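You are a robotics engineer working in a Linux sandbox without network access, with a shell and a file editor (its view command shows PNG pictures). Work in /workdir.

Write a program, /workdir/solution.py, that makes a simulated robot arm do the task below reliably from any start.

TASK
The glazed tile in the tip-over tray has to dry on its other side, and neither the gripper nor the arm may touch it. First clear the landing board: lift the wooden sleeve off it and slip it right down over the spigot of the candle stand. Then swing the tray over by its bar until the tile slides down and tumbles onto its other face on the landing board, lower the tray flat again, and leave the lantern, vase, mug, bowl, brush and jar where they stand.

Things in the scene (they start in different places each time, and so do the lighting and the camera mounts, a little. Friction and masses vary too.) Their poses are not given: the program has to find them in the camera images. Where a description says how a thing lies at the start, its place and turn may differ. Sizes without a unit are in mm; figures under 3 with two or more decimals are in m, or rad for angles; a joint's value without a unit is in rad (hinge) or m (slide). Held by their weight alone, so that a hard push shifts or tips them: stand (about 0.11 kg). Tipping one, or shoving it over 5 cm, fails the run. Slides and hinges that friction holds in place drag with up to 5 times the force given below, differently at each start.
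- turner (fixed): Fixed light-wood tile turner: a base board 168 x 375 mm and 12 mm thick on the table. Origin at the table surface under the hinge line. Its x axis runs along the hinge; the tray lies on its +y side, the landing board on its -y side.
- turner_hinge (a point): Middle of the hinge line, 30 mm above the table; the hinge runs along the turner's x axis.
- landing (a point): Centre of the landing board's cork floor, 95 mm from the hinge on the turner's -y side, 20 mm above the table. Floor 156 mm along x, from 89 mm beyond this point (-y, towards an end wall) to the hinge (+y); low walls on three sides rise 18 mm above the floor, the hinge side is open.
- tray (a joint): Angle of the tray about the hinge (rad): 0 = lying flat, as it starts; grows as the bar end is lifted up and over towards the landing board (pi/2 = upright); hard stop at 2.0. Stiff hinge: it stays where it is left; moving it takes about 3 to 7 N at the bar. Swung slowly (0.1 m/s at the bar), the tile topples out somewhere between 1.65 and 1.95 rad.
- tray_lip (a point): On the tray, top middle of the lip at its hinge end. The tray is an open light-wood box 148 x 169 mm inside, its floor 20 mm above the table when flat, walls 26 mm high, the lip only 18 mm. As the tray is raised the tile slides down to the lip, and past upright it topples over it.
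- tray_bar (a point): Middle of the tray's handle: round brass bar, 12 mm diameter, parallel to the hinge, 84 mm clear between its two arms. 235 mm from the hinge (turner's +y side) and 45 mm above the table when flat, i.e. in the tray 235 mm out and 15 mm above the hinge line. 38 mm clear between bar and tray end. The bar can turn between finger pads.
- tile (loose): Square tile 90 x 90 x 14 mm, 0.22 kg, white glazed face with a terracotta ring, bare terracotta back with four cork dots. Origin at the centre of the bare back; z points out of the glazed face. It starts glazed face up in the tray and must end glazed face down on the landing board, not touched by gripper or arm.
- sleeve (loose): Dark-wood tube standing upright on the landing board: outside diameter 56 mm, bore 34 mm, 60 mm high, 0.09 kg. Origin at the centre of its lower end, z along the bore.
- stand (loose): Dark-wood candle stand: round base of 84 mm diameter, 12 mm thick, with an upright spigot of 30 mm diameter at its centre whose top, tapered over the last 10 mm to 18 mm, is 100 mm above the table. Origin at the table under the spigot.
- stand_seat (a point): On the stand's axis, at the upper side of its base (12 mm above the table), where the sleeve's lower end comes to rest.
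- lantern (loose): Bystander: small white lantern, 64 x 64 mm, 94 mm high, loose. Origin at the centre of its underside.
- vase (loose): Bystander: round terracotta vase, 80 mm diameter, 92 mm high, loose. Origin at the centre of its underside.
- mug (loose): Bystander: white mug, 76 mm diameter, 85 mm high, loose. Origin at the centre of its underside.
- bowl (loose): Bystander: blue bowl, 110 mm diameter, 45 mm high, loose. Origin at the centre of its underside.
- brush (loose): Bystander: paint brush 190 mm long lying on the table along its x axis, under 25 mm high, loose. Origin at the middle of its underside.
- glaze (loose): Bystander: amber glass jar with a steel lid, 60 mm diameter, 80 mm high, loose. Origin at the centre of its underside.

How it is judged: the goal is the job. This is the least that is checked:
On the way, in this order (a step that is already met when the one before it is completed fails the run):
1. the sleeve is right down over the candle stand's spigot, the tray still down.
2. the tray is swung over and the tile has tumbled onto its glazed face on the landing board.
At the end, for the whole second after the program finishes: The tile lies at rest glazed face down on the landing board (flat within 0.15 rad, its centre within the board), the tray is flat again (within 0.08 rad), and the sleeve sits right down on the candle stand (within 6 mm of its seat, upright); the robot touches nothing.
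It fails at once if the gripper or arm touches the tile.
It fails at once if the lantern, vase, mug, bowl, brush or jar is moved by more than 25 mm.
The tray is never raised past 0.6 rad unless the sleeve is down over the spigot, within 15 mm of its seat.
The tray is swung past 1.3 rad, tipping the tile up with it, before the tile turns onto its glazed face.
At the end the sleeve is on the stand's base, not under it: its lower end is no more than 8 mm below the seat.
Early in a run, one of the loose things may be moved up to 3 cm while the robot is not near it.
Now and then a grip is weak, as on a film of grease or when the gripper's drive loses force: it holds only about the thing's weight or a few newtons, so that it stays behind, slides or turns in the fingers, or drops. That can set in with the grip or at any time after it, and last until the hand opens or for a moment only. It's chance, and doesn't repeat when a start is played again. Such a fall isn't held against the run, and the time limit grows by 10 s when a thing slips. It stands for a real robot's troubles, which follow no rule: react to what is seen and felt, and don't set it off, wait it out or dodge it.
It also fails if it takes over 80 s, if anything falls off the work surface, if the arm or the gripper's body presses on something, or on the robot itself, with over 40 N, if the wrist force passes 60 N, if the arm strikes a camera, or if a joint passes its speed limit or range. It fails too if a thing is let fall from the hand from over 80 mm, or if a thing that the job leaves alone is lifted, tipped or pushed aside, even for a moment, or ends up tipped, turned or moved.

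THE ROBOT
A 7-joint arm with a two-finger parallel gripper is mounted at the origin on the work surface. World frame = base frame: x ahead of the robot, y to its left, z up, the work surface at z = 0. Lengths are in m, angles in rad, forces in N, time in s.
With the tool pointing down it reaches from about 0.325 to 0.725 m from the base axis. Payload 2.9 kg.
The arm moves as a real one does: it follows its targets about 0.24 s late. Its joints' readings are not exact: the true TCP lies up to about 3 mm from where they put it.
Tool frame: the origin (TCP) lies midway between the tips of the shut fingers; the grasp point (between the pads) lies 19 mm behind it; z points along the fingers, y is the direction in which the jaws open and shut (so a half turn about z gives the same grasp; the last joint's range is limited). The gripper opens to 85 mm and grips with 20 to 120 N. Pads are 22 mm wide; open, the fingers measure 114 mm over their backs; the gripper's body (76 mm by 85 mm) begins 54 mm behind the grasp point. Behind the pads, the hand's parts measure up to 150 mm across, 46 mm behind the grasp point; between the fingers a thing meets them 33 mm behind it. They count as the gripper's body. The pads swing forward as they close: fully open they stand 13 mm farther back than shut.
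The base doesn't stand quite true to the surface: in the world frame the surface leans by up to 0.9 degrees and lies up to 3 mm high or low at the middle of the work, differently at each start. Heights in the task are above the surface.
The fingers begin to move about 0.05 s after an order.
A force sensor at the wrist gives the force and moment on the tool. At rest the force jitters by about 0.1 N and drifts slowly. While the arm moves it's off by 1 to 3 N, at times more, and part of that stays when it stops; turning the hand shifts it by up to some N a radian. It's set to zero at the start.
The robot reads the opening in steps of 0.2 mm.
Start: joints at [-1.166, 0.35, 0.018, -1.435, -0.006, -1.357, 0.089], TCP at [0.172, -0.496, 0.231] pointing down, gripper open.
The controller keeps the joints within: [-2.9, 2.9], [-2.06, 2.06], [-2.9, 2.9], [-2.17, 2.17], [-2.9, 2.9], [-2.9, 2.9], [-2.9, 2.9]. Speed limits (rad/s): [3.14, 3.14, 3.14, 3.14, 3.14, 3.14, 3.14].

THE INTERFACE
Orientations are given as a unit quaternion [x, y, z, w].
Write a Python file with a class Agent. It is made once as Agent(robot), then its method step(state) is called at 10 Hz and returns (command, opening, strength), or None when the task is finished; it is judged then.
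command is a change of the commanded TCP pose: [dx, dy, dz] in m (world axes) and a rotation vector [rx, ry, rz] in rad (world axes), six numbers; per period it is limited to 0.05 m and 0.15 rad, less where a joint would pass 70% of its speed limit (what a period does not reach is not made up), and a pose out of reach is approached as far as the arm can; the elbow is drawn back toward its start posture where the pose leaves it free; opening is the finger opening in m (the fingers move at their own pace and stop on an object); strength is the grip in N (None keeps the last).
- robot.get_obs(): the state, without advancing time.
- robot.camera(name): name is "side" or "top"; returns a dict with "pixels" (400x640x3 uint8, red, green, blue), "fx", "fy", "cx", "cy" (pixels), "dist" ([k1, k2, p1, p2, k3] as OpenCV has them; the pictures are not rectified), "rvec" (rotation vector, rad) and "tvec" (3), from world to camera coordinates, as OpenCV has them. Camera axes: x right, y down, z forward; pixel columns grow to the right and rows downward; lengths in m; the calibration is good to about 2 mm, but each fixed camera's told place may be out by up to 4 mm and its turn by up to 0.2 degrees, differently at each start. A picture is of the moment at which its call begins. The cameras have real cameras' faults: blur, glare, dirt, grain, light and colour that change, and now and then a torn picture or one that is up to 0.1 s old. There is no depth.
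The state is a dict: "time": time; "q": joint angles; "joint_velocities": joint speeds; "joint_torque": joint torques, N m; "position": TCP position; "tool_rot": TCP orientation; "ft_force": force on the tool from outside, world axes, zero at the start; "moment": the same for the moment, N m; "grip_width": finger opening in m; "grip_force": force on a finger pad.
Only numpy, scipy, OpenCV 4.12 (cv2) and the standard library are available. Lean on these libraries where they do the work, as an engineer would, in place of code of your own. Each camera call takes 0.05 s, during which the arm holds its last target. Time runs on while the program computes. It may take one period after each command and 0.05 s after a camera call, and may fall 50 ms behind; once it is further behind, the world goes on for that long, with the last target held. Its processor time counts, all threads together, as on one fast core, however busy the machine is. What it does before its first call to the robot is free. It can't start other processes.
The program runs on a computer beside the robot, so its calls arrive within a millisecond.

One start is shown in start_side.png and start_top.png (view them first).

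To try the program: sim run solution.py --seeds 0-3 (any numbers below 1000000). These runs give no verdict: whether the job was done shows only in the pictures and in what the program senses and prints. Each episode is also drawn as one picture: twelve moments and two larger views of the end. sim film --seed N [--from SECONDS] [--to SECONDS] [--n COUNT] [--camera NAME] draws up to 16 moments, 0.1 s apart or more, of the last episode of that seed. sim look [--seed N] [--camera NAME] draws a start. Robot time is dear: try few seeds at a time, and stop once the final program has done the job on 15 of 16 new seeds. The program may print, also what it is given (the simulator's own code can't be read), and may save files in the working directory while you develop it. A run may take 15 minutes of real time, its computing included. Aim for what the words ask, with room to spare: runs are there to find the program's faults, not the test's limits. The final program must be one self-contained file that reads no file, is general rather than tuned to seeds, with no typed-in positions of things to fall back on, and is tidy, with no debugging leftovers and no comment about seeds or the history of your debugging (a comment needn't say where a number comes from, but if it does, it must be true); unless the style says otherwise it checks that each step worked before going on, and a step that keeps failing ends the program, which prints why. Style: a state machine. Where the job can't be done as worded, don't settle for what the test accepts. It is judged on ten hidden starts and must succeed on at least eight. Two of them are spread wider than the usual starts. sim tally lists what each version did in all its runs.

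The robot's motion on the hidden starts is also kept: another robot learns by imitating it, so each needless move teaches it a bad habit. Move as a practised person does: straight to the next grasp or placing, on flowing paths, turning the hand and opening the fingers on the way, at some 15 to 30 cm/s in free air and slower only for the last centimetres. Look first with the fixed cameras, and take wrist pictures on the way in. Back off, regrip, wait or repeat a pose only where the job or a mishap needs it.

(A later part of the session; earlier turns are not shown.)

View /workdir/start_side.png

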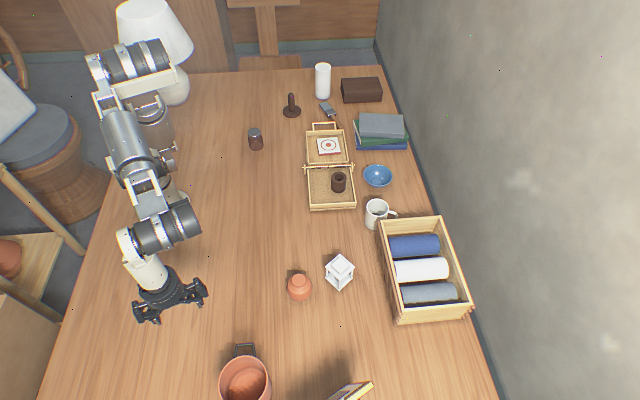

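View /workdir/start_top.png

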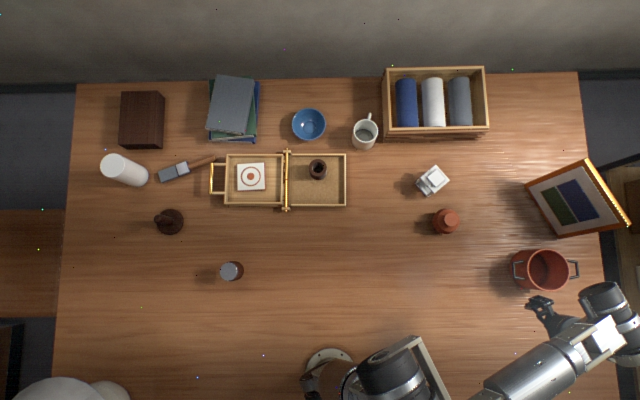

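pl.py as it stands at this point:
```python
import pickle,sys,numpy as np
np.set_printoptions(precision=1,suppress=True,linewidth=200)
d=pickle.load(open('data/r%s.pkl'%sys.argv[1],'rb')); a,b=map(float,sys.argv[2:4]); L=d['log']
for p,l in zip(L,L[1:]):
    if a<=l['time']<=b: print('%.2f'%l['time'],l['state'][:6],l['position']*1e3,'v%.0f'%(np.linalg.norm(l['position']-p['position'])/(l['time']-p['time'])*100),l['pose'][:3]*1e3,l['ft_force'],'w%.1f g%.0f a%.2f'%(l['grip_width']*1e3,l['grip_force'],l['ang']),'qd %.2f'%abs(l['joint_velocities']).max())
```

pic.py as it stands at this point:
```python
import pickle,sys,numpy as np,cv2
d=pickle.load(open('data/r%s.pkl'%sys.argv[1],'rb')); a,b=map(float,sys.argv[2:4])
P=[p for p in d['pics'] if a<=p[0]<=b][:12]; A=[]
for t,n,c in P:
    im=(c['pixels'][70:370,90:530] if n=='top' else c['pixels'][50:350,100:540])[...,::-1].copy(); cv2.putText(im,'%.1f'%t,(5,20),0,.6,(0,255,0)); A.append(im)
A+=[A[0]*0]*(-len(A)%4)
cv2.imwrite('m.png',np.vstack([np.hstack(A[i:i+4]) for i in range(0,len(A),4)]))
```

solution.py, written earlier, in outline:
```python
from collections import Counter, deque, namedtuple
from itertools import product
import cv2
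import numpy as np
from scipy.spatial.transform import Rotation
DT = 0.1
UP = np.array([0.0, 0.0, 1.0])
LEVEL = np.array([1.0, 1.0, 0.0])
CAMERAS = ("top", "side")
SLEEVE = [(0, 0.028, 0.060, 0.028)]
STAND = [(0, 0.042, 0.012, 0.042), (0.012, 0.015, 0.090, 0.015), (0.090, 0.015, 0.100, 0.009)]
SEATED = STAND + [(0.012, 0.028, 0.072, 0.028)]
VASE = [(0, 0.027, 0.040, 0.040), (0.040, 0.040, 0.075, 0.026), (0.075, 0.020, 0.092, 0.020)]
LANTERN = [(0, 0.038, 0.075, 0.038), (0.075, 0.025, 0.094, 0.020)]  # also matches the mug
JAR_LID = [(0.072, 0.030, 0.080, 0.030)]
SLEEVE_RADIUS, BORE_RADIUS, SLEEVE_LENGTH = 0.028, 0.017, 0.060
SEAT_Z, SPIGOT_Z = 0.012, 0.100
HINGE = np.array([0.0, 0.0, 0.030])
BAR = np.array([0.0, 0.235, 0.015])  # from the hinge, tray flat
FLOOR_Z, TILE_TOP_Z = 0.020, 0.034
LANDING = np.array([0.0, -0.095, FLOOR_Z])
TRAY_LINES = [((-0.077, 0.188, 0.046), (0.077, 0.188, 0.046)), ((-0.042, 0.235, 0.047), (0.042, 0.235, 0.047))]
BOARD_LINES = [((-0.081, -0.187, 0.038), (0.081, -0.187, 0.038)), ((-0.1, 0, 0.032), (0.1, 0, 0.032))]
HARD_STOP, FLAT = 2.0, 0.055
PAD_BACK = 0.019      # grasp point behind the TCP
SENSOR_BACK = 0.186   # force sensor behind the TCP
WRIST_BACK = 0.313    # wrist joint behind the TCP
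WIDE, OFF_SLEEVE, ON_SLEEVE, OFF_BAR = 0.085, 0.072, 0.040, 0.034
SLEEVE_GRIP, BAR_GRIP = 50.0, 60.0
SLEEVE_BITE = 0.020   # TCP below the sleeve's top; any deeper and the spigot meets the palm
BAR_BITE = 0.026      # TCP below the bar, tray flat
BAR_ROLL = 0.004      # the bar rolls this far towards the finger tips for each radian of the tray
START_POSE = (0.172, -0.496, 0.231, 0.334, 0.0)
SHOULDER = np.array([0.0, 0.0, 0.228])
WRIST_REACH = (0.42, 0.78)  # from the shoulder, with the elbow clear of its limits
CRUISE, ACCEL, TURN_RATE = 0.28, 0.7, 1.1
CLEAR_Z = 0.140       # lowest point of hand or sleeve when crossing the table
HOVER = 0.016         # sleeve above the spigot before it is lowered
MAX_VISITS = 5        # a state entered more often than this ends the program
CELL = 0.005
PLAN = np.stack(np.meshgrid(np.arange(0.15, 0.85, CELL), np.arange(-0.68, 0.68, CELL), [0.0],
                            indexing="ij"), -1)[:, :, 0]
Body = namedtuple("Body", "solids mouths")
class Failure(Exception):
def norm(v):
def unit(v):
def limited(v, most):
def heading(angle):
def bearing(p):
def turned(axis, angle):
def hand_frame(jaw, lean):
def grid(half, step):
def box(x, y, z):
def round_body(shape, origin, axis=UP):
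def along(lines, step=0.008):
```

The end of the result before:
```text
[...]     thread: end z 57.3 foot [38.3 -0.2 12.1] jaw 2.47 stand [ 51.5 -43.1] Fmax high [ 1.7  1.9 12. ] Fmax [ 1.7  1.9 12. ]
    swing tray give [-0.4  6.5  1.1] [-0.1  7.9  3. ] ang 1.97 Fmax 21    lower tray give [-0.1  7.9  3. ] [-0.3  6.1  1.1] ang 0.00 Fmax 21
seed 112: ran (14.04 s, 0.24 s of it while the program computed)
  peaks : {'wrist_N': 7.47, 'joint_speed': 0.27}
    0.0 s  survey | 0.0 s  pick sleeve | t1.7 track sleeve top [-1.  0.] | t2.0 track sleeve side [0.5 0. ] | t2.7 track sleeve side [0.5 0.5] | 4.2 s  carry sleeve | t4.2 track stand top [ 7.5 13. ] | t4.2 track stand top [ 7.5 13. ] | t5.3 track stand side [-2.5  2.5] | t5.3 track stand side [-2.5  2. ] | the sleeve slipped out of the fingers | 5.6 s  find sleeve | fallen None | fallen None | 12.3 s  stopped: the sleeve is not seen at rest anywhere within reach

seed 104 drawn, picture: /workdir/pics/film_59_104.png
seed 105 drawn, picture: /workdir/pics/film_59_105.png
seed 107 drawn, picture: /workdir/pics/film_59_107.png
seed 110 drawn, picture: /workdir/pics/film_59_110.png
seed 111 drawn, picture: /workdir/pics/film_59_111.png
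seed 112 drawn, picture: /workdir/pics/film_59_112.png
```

```bash
cd /workdir; grep -A14 -E "seed 107:" last.txt | cut -c1-160; sim film --seed 107 --from 10.6 --to 12.1 --n 12; python3 pl.py 111 8 18 | awk '$NF>0.9'; python3 pl.py 104 28 34 | awk 'NR%2'; python3 pl.py 111 31 34; python3 pic.py 112 7 13
```

View /workdir/pics/film_59_107.png

View /workdir/pics/film_59_112.png

View /workdir/pics/film_59_105.png

```text
seed 107: stopped at 12.17 s: the force at the wrist passed 60 N (12.17 s, 0.35 s of it while the program computed)
  peaks (forces smoothed over 0.04 s; joint_speed as a share of its limit): {'wrist_N': 60.35, 'joint_speed': 0.66}
  printed:
      0.0 s  survey
      0.0 s  pick sleeve
      3.9 s  carry sleeve
    the sleeve slipped out of the fingers
      5.2 s  find sleeve
       fallen (array([ 499.9, -100.6,   47.4]), array([-22.7,  97.4,   0. ]), [0.42, 0.35])
       fallen (array([ 499.6, -100.4,   47.5]), array([-22.7,  97.4,   0. ]), [0.43, 0.35])
      8.0 s  pick sleeve
seed 110: ran (28.52 s, 0.17 s of it while the program computed)
  peaks (forces smoothed over 0.04 s; joint_speed as a share of its limit): {'wrist_N': 28.87, 'joint_speed': 0.41}
  printed:
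      0.0 s  survey
picture: /workdir/pics/part_0_107.png
10.67 pick s [288.9 213.  193.1] v28 [331.5 129.4 186.3] [-0.3 -0.2  0.5] w85.0 g0 a0.00 qd 0.91
10.77 pick s [302.8 188.5 191.6] v28 [345.1 104.9 184.7] [-0.6 -0.6 -0.3] w85.0 g0 a0.00 qd 0.98
10.87 pick s [316.6 163.3 189.9] v29 [358.7  80.5 183.1] [-0.  -0.7  0.1] w85.0 g0 a0.00 qd 1.05
10.97 pick s [330.5 136.9 188.6] v30 [372.3  56.1 181.5] [-0.7 -0.2 -0.6] w85.0 g0 a0.00 qd 1.13
11.07 pick s [342.5 111.5 186.6] v28 [385.9  31.7 179.9] [-0.2 -0.2 -0.3] w85.0 g0 a0.00 qd 1.22
11.17 pick s [353.4  87.  183.3] v27 [399.5   7.2 178.3] [-0.6  0.3  0.1] w85.0 g0 a0.00 qd 1.31
11.27 pick s [366.3  63.4 181.6] v27 [413.1 -17.2 176.7] [-0.3 -0.7  0.3] w85.0 g0 a0.00 qd 1.39
11.37 pick s [379.2  39.9 179.9] v27 [426.7 -41.6 175.1] [-1.2 -0.   0.4] w85.0 g0 a0.00 qd 1.46
11.47 pick s [392.3  16.4 178.3] v27 [440.3 -66.  173.5] [-0.1  0.   1.4] w85.0 g0 a0.00 qd 1.49
11.57 pick s [406.9  -7.1 177. ] v28 [453.9 -90.4 171.9] [ 0.2 -0.7  0.7] w85.0 g0 a0.00 qd 1.46
11.67 pick s [420.8 -29.1 175.6] v26 [ 467.5 -114.9  170.3] [0.1 0.9 0.4] w85.0 g0 a0.00 qd 1.39
11.77 pick s [434.5 -53.9 174.2] v28 [ 481.1 -139.3  168.6] [-0.2  0.  -0.4] w85.0 g0 a0.00 qd 1.25
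11.87 pick s [447.7 -80.3 173. ] v30 [ 494.7 -163.7  167. ] [-0.8 -0.2  0.6] w85.0 g0 a0.00 qd 1.10
11.97 pick s [ 461.1 -106.   171.6] v29 [ 508.3 -188.1  165.4] [-0.2 -0.3  0.1] w85.0 g0 a0.00 qd 0.93
12.52 pick s [ 532.9 -236.4  162.7] v27 [ 583.1 -322.5  156.6] [0.  1.8 2. ] w85.0 g0 a0.00 qd 0.94
12.77 pick s [ 564.2 -300.2  158.5] v28 [ 616.5 -382.9  151. ] [-1.9  0.2  0. ] w85.0 g0 a0.00 qd 0.98
12.87 pick s [ 581.2 -323.4  157.4] v29 [ 628.1 -403.8  142.7] [-1.1 -1.2  1. ] w85.0 g0 a0.00 qd 1.27
12.97 pick s [ 598.  -348.5  154.8] v30 [ 635.7 -417.4  128.9] [-0.3 -0.5 -0.1] w85.0 g0 a0.00 qd 1.33
13.07 pick s [ 612.  -373.6  150.3] v29 [ 638.4 -422.3  110.2] [ 0.7 -0.1  0.9] w85.0 g0 a0.00 qd 1.28
28.09 lower  [ 476.9 -219.2  222.1] v4 [ 472.3 -174.   238.5] [10.  -2.9 -0.2] w10.2 g60 a1.96 qd 0.17
28.29 lower  [ 475.5 -199.7  230.6] v12 [ 470.2 -144.5  243.4] [ 6.5 -5.2 -0.1] w10.2 g60 a1.87 qd 0.27
28.49 lower  [ 472.8 -175.   238.2] v14 [ 467.7 -114.7  244.6] [ 2.3 -2.8 -0.4] w16.2 g3 a1.76 qd 0.24
28.69 find b [ 470.  -146.8  241.9] v13 [ 471.1 -159.8  243.3] [ 0.5 -4.2  4.3] w33.7 g3 a1.76 qd 0.19
28.89 find b [ 468.6 -144.6  241.1] v2 [ 471.1 -159.8  271.2] [-0.8  0.7 -1. ] w34.0 g0 a1.76 qd 0.15
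29.09 find b [ 469.9 -155.8  254.7] v11 [ 471.1 -159.8  295.9] [-0.1 -0.5  0.2] w34.0 g0 a1.76 qd 0.28
29.29 find b [ 470.4 -160.2  276.4] v11 [ 471.1 -159.8  298. ] [0.3 0.9 0.1] w34.0 g0 a1.76 qd 0.26
29.59 grip b [ 471.1 -159.4  295. ] v5 [ 468.9 -138.5  297.1] [-0.   0.   0.1] w34.0 g0 a1.56 qd 0.04
29.79 grip b [ 471.3 -156.   299.5] v4 [ 467.8 -128.8  278.7] [ 1.  -1.4  0.2] w34.0 g0 a1.56 qd 0.18
29.99 grip b [ 470.3 -132.   290.8] v15 [ 467.8 -128.8  256.2] [0.1 1.3 0.5] w34.0 g0 a1.56 qd 0.25
30.19 grip b [ 469.  -127.9  271.3] v10 [ 467.8 -128.8  244.9] [-0.   0.1 -0.3] w34.0 g0 a1.56 qd 0.25
30.39 grip b [ 469.7 -133.5  262.3] v7 [ 467.8 -128.8  244.9] [-1.2  0.5 28.6] w34.0 g11 a1.56 qd 0.21
30.59 grip b [ 466.7 -135.3  252.3] v11 [ 467.8 -128.8  244.9] [-7.2  0.5 -2.8] w34.0 g0 a1.56 qd 0.27
30.79 grip b [ 467.1 -130.6  247.2] v3 [ 467.8 -128.8  244.9] [-0.1 -0.   0.1] w28.1 g0 a1.56 qd 0.05
30.99 grip b [ 466.9 -131.7  245.7] v1 [ 467.8 -128.8  244.9] [-0.3 -0.1  0. ] w0.4 g0 a1.56 qd 0.01
31.19 find b [ 467.6 -129.4  245.3] v1 [ 467.3 -130.6  245.5] [-0.5  0.5  0.2] w6.0 g0 a1.56 qd 0.03
31.39 find b [ 468.4 -126.4  245.3] v2 [ 467.3 -130.6  249. ] [-0.4  0.4 -0.2] w33.7 g0 a1.56 qd 0.03
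31.59 find b [ 467.6 -128.2  245.3] v1 [ 467.3 -130.6  276.9] [0.1 0.2 0.1] w34.0 g0 a1.56 qd 0.06
31.79 find b [ 466.5 -129.7  256.7] v9 [ 467.3 -130.6  302.4] [-0.4  0.6 -0.5] w34.0 g0 a1.56 qd 0.29
31.99 find b [ 467.6 -129.9  283.1] v13 [ 467.3 -130.6  304.9] [-0.   0.7  0.2] w34.0 g0 a1.56 qd 0.27
32.29 grip b [ 467.4 -130.1  302. ] v5 [ 469.4 -152.3  304.3] [-0.6  0.1  0.3] w34.0 g0 a1.72 qd 0.05
32.49 grip b [ 468.5 -137.2  306.9] v7 [ 470.8 -166.   285. ] [-0.7  0.7  0.6] w34.0 g0 a1.72 qd 0.18
32.69 grip b [ 470.3 -157.6  299.3] v12 [ 470.8 -166.   257.3] [-0.   0.   0.2] w34.0 g0 a1.72 qd 0.23
32.89 grip b [ 470.4 -168.6  276.1] v13 [ 470.8 -166.   242.1] [-0.7 -0.6 -0.2] w34.0 g0 a1.72 qd 0.25
33.09 grip b [ 472.1 -163.7  254.7] v10 [ 470.8 -166.   240.6] [ 0.2  0.5 -0.9] w34.0 g0 a1.72 qd 0.20
33.29 grip b [ 471.3 -165.   244.5] v4 [ 470.8 -166.   240.6] [-0.3 -0.1  0.1] w34.0 g0 a1.72 qd 0.06
33.49 grip b [ 471.8 -169.   242.5] v4 [ 470.8 -166.   240.6] [ 3.  -4.7 -0.8] w13.2 g2 a1.72 qd 0.18
33.69 lower  [ 471.9 -169.9  242.6] v0 [ 471.6 -163.1  244.1] [ 4.1 -1.8  5.6] w10.0 g62 a1.72 qd 0.03
33.89 lower  [ 471.9 -169.9  242.5] v0 [ 469.7 -134.5  247.7] [ 4.2 -1.7  7.9] w10.0 g63 a1.72 qd 0.05
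31.02 lower  [561.5 -62.8 248.1] v19 [576.1  16.3 227. ] [-0.3 -3.9  4.8] w16.2 g3 a1.41 qd 0.27
31.12 find b [565.2 -43.8 245. ] v20 [565.2 -43.8 245. ] [-0.6 -3.7  4.6] w29.6 g2 a1.41 qd 0.31
31.22 find b [568.7 -26.2 239.2] v19 [565.2 -43.8 248.6] [ 0.9 -2.6  3.3] w33.7 g2 a1.41 qd 0.18
31.32 find b [570.7 -13.6 236.5] v13 [565.2 -43.8 259. ] [ 1.  -2.6 -3.3] w34.0 g2 a1.41 qd 0.15
31.42 find b [569.2 -19.  236.5] v6 [565.2 -43.8 276.5] [ 0.6  0.2 -0.4] w34.0 g0 a1.41 qd 0.22
31.52 find b [565.8 -31.8 241.8] v14 [565.2 -43.8 294.1] [-0.  -0.3  0.4] w34.0 g0 a1.41 qd 0.21
31.62 find b [565.3 -39.2 253.8] v14 [565.2 -43.8 304.8] [-0.1  4.  -4.1] w34.0 g2 a1.41 qd 0.31
31.72 find b [565.6 -38.7 270.2] v16 [565.2 -43.8 308.6] [0.2 0.7 0.4] w34.0 g0 a1.41 qd 0.36
31.82 find b [565.5 -40.7 284.4] v14 [565.2 -43.8 308.6] [-0.2 -0.1  0.9] w34.0 g0 a1.41 qd 0.30
31.92 grip b [565.2 -43.7 295.1] v11 [565.7 -40.3 308.6] [ 0.9  0.5 -0.1] w34.0 g0 a1.21 qd 0.21
32.12 grip b [565.  -44.7 305.3] v5 [568.1 -24.1 306.4] [-0.6  0.1  0.3] w34.0 g0 a1.21 qd 0.06
32.22 grip b [565.2 -43.4 307. ] v2 [569.1 -17.8 295.8] [ 0.1 -0.1  0.3] w34.0 g0 a1.21 qd 0.07
32.32 grip b [565.5 -41.  307.7] v2 [569.2 -17.2 277.9] [-0.6 -0.5  0.6] w34.0 g0 a1.21 qd 0.14
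32.42 grip b [567.2 -30.5 306.9] v11 [569.2 -17.2 262.6] [-0.4 -0.1  2.4] w34.0 g0 a1.21 qd 0.15
32.52 grip b [569.4 -18.7 298.4] v15 [569.2 -17.2 251.6] [ 0.1 -0.2  0.6] w34.0 g0 a1.21 qd 0.29
32.62 grip b [569.8 -14.4 286.5] v13 [569.2 -17.2 243.5] [-0.1  1.6  0.3] w34.0 g0 a1.21 qd 0.33
32.72 grip b [570.1 -14.4 273.9] v13 [569.2 -17.2 236.6] [ 0.8 -0.2  0. ] w34.0 g0 a1.21 qd 0.30
32.82 find b [570.2 -15.  263. ] v11 [570.2 -15.  263. ] [-1.4  3.1 31.2] w34.0 g13 a1.21 qd 0.25
32.92 find b [571.1 -15.2 255.7] v7 [570.2 -15.  266.5] [ 0.5 -2.9 -0.2] w34.0 g1 a1.21 qd 0.24
33.02 find b [570.2 -19.7 252.6] v6 [570.2 -15.  277. ] [ 2.8  0.3 -0.7] w34.0 g0 a1.21 qd 0.17
33.12 find b [567.8 -20.3 257.2] v5 [570.2 -15.  289.4] [-0.2 -0.3  0.4] w34.0 g0 a1.21 qd 0.19
33.22 find b [569.4 -15.4 264.5] v9 [570.2 -15.  294.8] [-0.   0.3  0.4] w34.0 g0 a1.21 qd 0.23
33.32 find b [570.1 -11.8 273.5] v10 [570.2 -15.  295.3] [-0.  1. -0.] w34.0 g0 a1.21 qd 0.25
33.42 grip b [570.6  -9.9 281.8] v8 [569.3 -18.4 295.3] [0.1 0.6 0.2] w34.0 g0 a1.24 qd 0.19
33.62 grip b [570.4 -13.1 290.2] v5 [567.9 -23.8 284.4] [0.5 0.1 0.2] w34.0 g0 a1.24 qd 0.06
33.72 grip b [570.1 -15.4 292.4] v3 [567.9 -23.9 268.2] [0.2 0.3 0.3] w34.0 g0 a1.24 qd 0.04
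33.82 grip b [570.3 -17.9 292.8] v3 [567.9 -23.9 255.7] [0.1 0.5 1.3] w34.0 g0 a1.24 qd 0.16
33.92 grip b [570.  -20.9 284.9] v8 [567.9 -23.9 247.4] [-0.1  0.9  0.1] w34.0 g0 a1.24 qd 0.28
```

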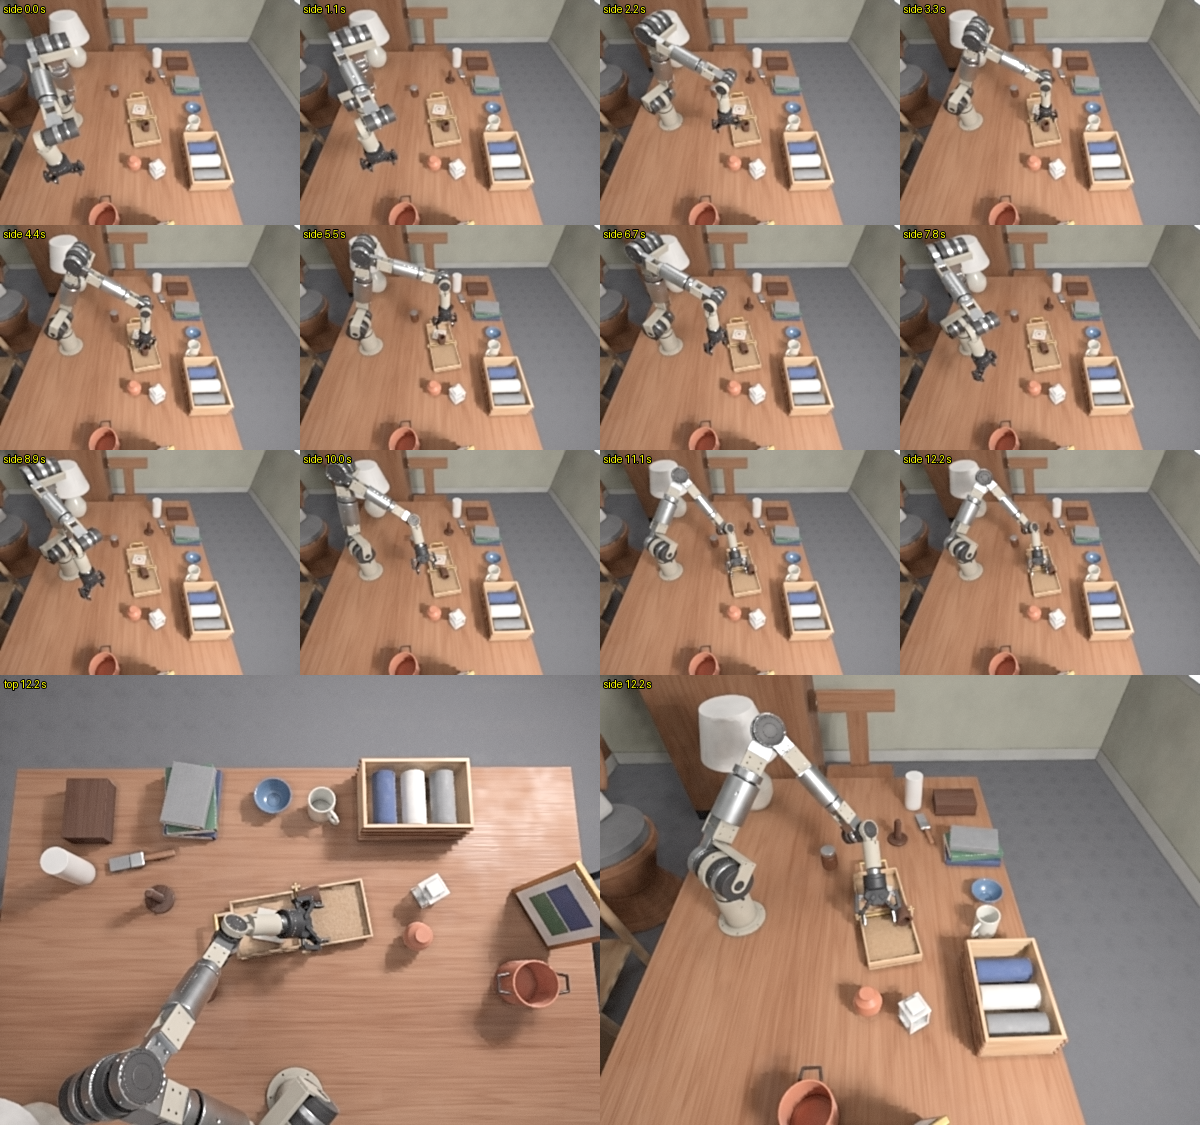

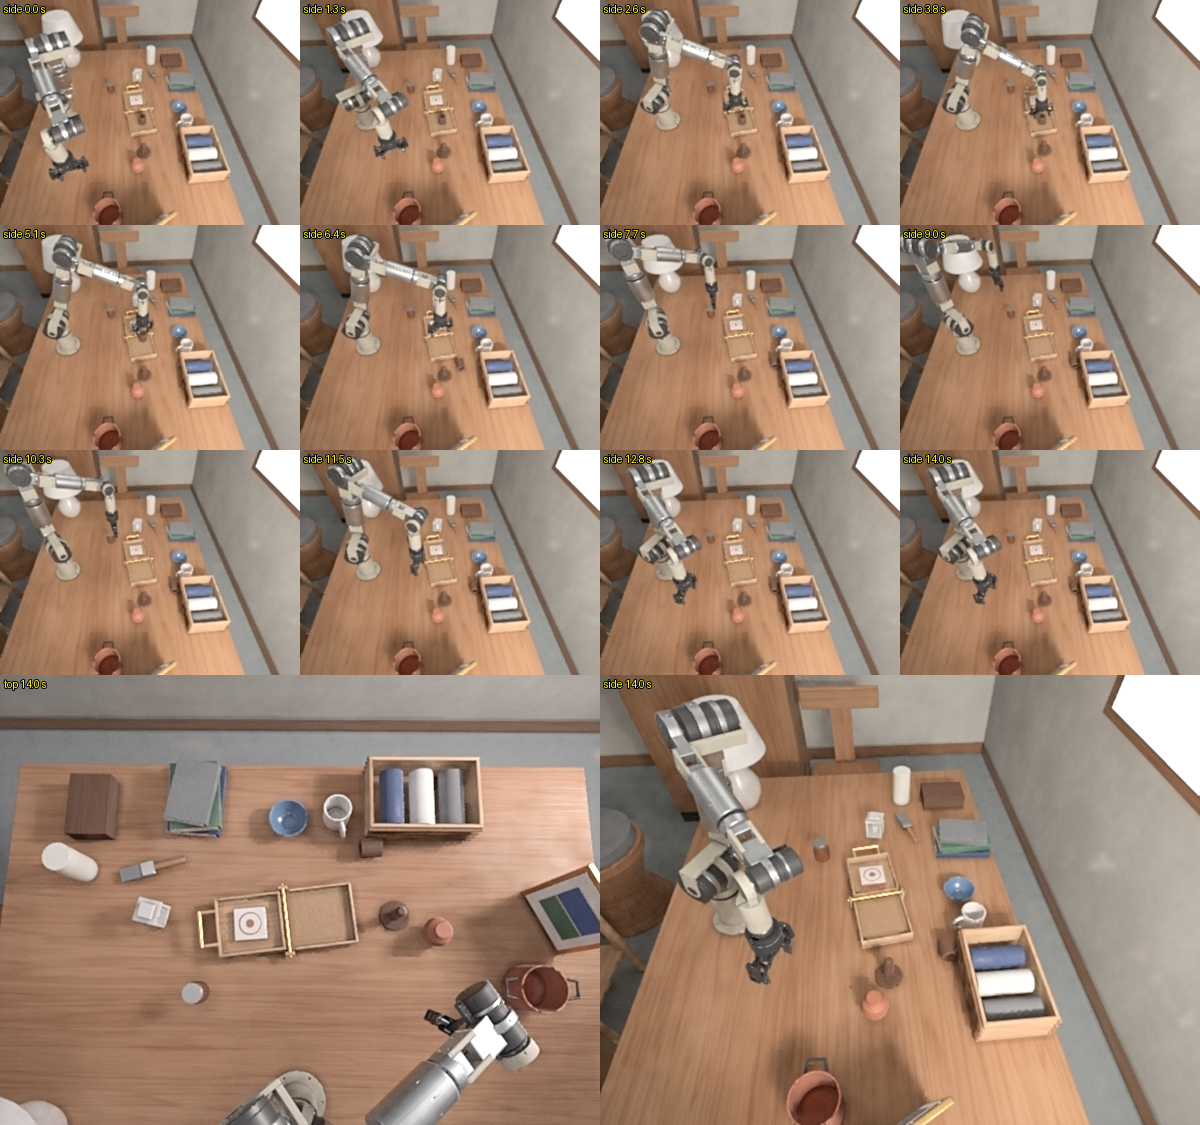

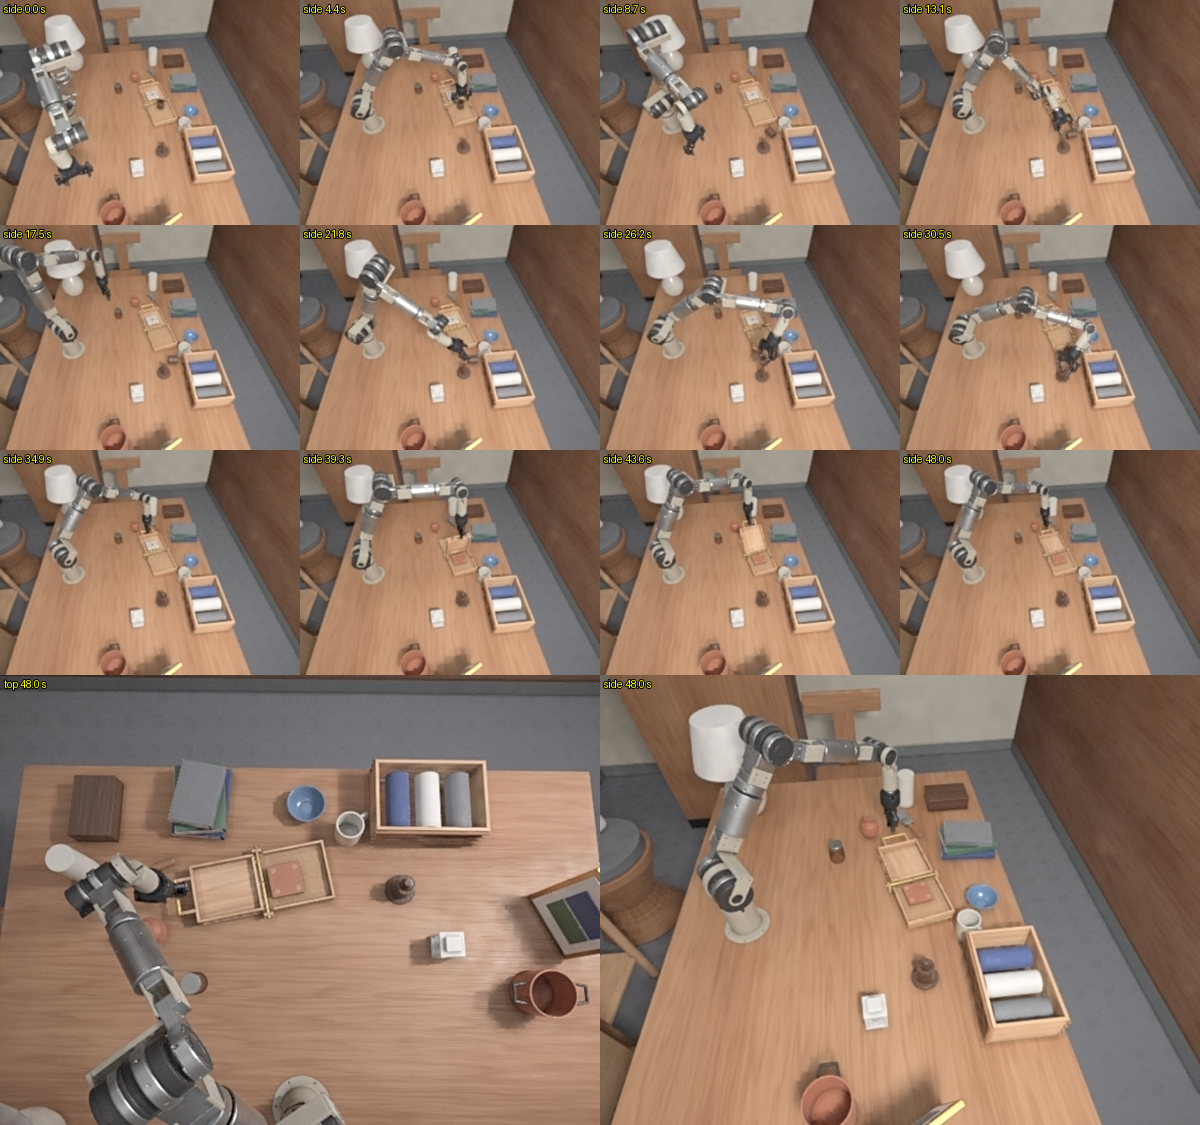

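View /workdir/pics/part_0_107.png

```bash
cd /workdir; python3 - <<'E'
import pickle; from solution import *
np.set_printoptions(precision=2,suppress=True,linewidth=200)
for s,a,b in((105,10.5,14.3),(111,12.5,18)):
  for l in pickle.load(open('data/r%d.pkl'%s,'rb'))['log'][::2]:
    if a<l['time']<b: print('%.1f'%l['time'],(l['position']*1e3).round(),(l['pose'][:3]*1e3).round(),l['pose'][3:],Rotation.from_matrix(Rotation.from_quat(l['tool_rot']).as_matrix()@hand_frame(*l['pose'][3:]).T).as_rotvec(),l['q'],l['ft_force'].round(),round(l['grip_width']*1e3))
E
```

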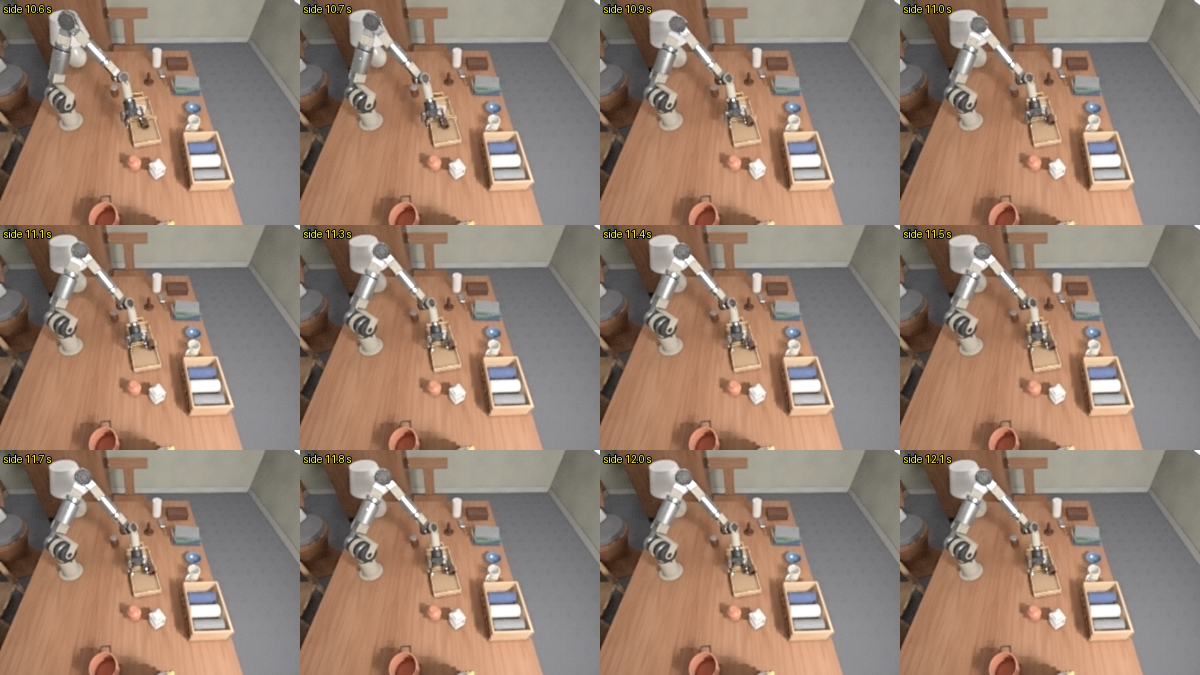

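```text
10.6 [ 318. -296.  185.] [ 407. -253.  178.] [ 0.78 -0.44] [0.14 0.17 0.12] [-0.55  0.05 -0.09 -1.96 -0.02 -0.92  0.05] [-2. -2. -1.] 85
10.8 [ 365. -278.  178.] [ 458. -231.  172.] [ 0.69 -0.57] [0.16 0.17 0.11] [-0.45  0.04 -0.03 -2.04 -0.16 -0.76  0.39] [-0. -1. -1.] 85
11.1 [ 418. -252.  176.] [ 522. -203.  165.] [ 0.6 -0.7] [0.18 0.15 0.13] [-0.32  0.05  0.02 -2.11 -0.43 -0.62  0.84] [-1.  2. -1.] 85
11.3 [ 463. -235.  169.] [ 586. -175.  157.] [ 0.54 -0.79] [0.17 0.13 0.1 ] [-0.2   0.13  0.02 -2.12 -0.75 -0.59  1.32] [1. 0. 1.] 85
11.5 [ 508. -213.  161.] [ 632. -155.  143.] [ 0.53 -0.8 ] [0.13 0.1  0.06] [-0.1   0.23  0.02 -2.08 -0.94 -0.64  1.61] [ 0.  0. -1.] 85
11.7 [ 563. -187.  152.] [ 650. -147.  109.] [ 0.53 -0.8 ] [0.09 0.07 0.04] [-0.02  0.35  0.02 -1.98 -1.03 -0.7   1.79] [ 0.  1. -1.] 85
11.9 [ 600. -166.  130.] [ 650. -147.   73.] [ 0.53 -0.8 ] [0.07 0.06 0.04] [ 0.03  0.46  0.02 -1.9  -1.08 -0.71  1.88] [ 1.  1. -0.] 85
12.2 [ 613. -161.   93.] [ 650. -147.   41.] [ 0.53 -0.8 ] [0.07 0.05 0.03] [ 0.07  0.55 -0.02 -1.89 -1.14 -0.67  1.98] [-1.  1. -1.] 85
12.4 [ 619. -160.   63.] [ 650. -147.   25.] [ 0.53 -0.8 ] [0.06 0.04 0.03] [ 0.1   0.62 -0.07 -1.89 -1.21 -0.63  2.09] [ 1.  1. -2.] 85
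12.6 [ 627. -158.   46.] [ 650. -147.   23.] [ 0.53 -0.8 ] [0.04 0.02 0.03] [ 0.14  0.67 -0.12 -1.88 -1.3  -0.6   2.2 ] [ 1.  7. 18.] 85
12.8 [ 623. -162.   26.] [ 650. -147.   23.] [ 0.53 -0.8 ] [0.03 0.04 0.02] [ 0.16  0.72 -0.15 -1.88 -1.32 -0.59  2.24] [-0.  1. -1.] 85
13.0 [ 627. -165.   25.] [ 655. -144.   22.] [ 0.53 -0.8 ] [0.02 0.03 0.01] [ 0.17  0.73 -0.16 -1.87 -1.33 -0.59  2.25] [-0. -0. -1.] 85
13.2 [ 638. -159.   26.] [ 655. -144.   22.] [ 0.53 -0.8 ] [0.01 0.02 0.02] [ 0.18  0.75 -0.16 -1.84 -1.31 -0.6   2.25] [-0.  0. -0.] 85
13.4 [ 644. -154.   26.] [ 656. -142.   21.] [ 0.53 -0.8 ] [0.01 0.02 0.02] [ 0.19  0.76 -0.16 -1.82 -1.29 -0.61  2.24] [-0.  0. -1.] 85
13.6 [ 647. -150.   24.] [ 657. -140.   20.] [ 0.53 -0.8 ] [0.01 0.02 0.02] [ 0.2   0.77 -0.17 -1.81 -1.28 -0.61  2.23] [ 0.  1. -1.] 85
13.8 [ 649. -149.   24.] [ 657. -140.   20.] [ 0.53 -0.8 ] [0.01 0.02 0.02] [ 0.21  0.78 -0.17 -1.8  -1.27 -0.61  2.23] [-0.  1. -1.] 66
14.0 [ 649. -150.   24.] [ 657. -140.   20.] [ 0.53 -0.8 ] [0.01 0.02 0.01] [ 0.22  0.78 -0.18 -1.79 -1.26 -0.61  2.22] [-0.  1. -1.] 40
14.2 [ 649. -150.   24.] [ 649. -150.   24.] [ 0.53 -0.8 ] [0.01 0.02 0.01] [ 0.22  0.78 -0.19 -1.79 -1.25 -0.6   2.22] [-1.  1. -1.] 46
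12.5 [ 533. -236.  163.] [ 583. -322.  157.] [ 2.47 -0.5 ] [-0.05  0.03 -0.02] [-0.44  0.55 -0.21 -1.37  0.58 -1.25 -1.69] [0. 2. 2.] 85
12.8 [ 564. -300.  159.] [ 616. -383.  151.] [ 2.47 -0.5 ] [-0.03  0.01 -0.01] [-0.58  0.69 -0.13 -1.15  0.57 -1.34 -1.71] [-2.  0.  0.] 85
13.0 [ 598. -348.  155.] [ 636. -417.  129.] [ 2.47 -0.5 ] [-0.02  0.01  0.01] [-0.66  0.83 -0.05 -0.9   0.52 -1.44 -1.68] [-0. -1. -0.] 85
13.2 [ 623. -406.  137.] [ 638. -422.   82.] [ 2.47 -0.5 ] [-0.01  0.01  0.  ] [-0.74  1.    0.04 -0.61  0.45 -1.55 -1.63] [-0. -1.  1.] 85
13.4 [ 631. -422.  110.] [ 638. -422.   52.] [ 2.47 -0.5 ] [-0.01  0.01 -0.  ] [-0.76  1.07  0.09 -0.54  0.41 -1.56 -1.62] [-1. -0.  1.] 85
13.6 [ 637. -425.   76.] [ 638. -422.   32.] [ 2.47 -0.5 ] [-0.01 -0.   -0.  ] [-0.76  1.11  0.12 -0.55  0.39 -1.5  -1.64] [-0.  1. -0.] 85
13.8 [ 638. -423.   48.] [ 638. -422.   20.] [ 2.47 -0.5 ] [-0. -0.  0.] [-0.77  1.13  0.14 -0.59  0.38 -1.46 -1.66] [-0.  1. -1.] 85
14.0 [ 638. -423.   29.] [ 638. -422.   20.] [ 2.47 -0.5 ] [-0.  0.  0.] [-0.78  1.14  0.16 -0.61  0.36 -1.43 -1.67] [-1.  0. -0.] 85
14.2 [ 638. -423.   23.] [ 638. -422.   20.] [ 2.47 -0.5 ] [-0. -0.  0.] [-0.79  1.15  0.18 -0.62  0.34 -1.41 -1.67] [-1.  0.  0.] 79
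14.4 [ 638. -423.   21.] [ 638. -422.   20.] [ 2.47 -0.5 ] [ 0.  0. -0.] [-0.79  1.14  0.2  -0.62  0.32 -1.41 -1.66] [-2. -0.  3.] 55
14.7 [ 638. -422.   17.] [ 638. -422.   42.] [ 2.47 -0.5 ] [ 0.  0. -0.] [-0.8   1.15  0.22 -0.63  0.3  -1.4  -1.66] [-0.  0.  1.] 57
15.0 [ 637. -421.   23.] [ 638. -422.   91.] [ 2.47 -0.5 ] [ 0.01  0.01 -0.  ] [-0.8   1.14  0.24 -0.63  0.29 -1.41 -1.65] [-0.  0. -1.] 57
15.2 [ 638. -421.   61.] [ 637. -423.  126.] [ 2.47 -0.5 ] [0.01 0.   0.  ] [-0.81  1.1   0.26 -0.6   0.27 -1.47 -1.62] [-2.  0.  0.] 54
15.4 [ 638. -422.  100.] [ 633. -423.  145.] [ 2.47 -0.44] [ 0.05 -0.03  0.  ] [-0.81  1.08  0.28 -0.55  0.25 -1.53 -1.58] [-1.  1.  0.] 54
15.6 [ 632. -427.  128.] [ 624. -424.  162.] [ 2.47 -0.32] [ 0.12 -0.09 -0.01] [-0.8   1.05  0.28 -0.52  0.22 -1.58 -1.55] [-2. -0. -0.] 54
15.8 [ 629. -424.  149.] [ 610. -426.  173.] [ 2.47 -0.15] [ 0.19 -0.15  0.  ] [-0.77  1.03  0.27 -0.5   0.16 -1.62 -1.52] [-0.  1. -1.] 54
16.0 [ 622. -424.  166.] [ 590. -428.  177.] [2.47 0.05] [ 0.24 -0.2   0.  ] [-0.71  0.99  0.23 -0.51  0.07 -1.63 -1.48] [-1.  0.  0.] 54
16.2 [ 606. -422.  174.] [ 566. -431.  177.] [2.47 0.27] [ 0.29 -0.22  0.  ] [-0.63  0.95  0.15 -0.56 -0.03 -1.62 -1.45] [-0.  1. -0.] 54
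16.4 [ 586. -424.  175.] [ 546. -433.  177.] [2.47 0.48] [ 0.3  -0.23 -0.  ] [-0.54  0.92  0.06 -0.66 -0.15 -1.59 -1.4 ] [-0. -0. -0.] 54
16.6 [ 562. -425.  174.] [ 525. -436.  174.] [2.47 0.74] [ 0.3  -0.23  0.  ] [-0.41  0.91 -0.06 -0.78 -0.31 -1.54 -1.33] [-1.  1. -1.] 54
16.8 [ 546. -425.  179.] [ 514. -437.  172.] [2.47 0.9 ] [ 0.27 -0.22  0.  ] [-0.32  0.91 -0.14 -0.86 -0.42 -1.52 -1.26] [-1.  0. -1.] 54
17.0 [ 530. -427.  175.] [ 511. -437.  167.] [2.47 1.02] [ 0.2  -0.17  0.  ] [-0.23  0.96 -0.22 -0.93 -0.54 -1.51 -1.18] [-1.  1. -1.] 54
17.2 [ 523. -429.  171.] [ 511. -437.  161.] [2.47 1.07] [ 0.12 -0.11  0.01] [-0.18  1.   -0.28 -0.97 -0.62 -1.51 -1.12] [-0. -0. -0.] 54
17.4 [ 517. -432.  166.] [ 511. -437.  153.] [2.47 1.07] [ 0.05 -0.05  0.01] [-0.15  1.05 -0.31 -0.98 -0.67 -1.52 -1.08] [-1. -0. -1.] 54
17.6 [ 513. -436.  158.] [ 511. -437.  145.] [2.47 1.07] [ 0.01 -0.01  0.  ] [-0.14  1.08 -0.32 -0.99 -0.7  -1.53 -1.06] [-1.  0. -1.] 54
17.8 [ 509. -438.  152.] [ 511. -437.  137.] [2.47 1.07] [ 0.   -0.   -0.01] [-0.14  1.09 -0.32 -1.   -0.7  -1.52 -1.05] [-1.  0. -0.] 54
```

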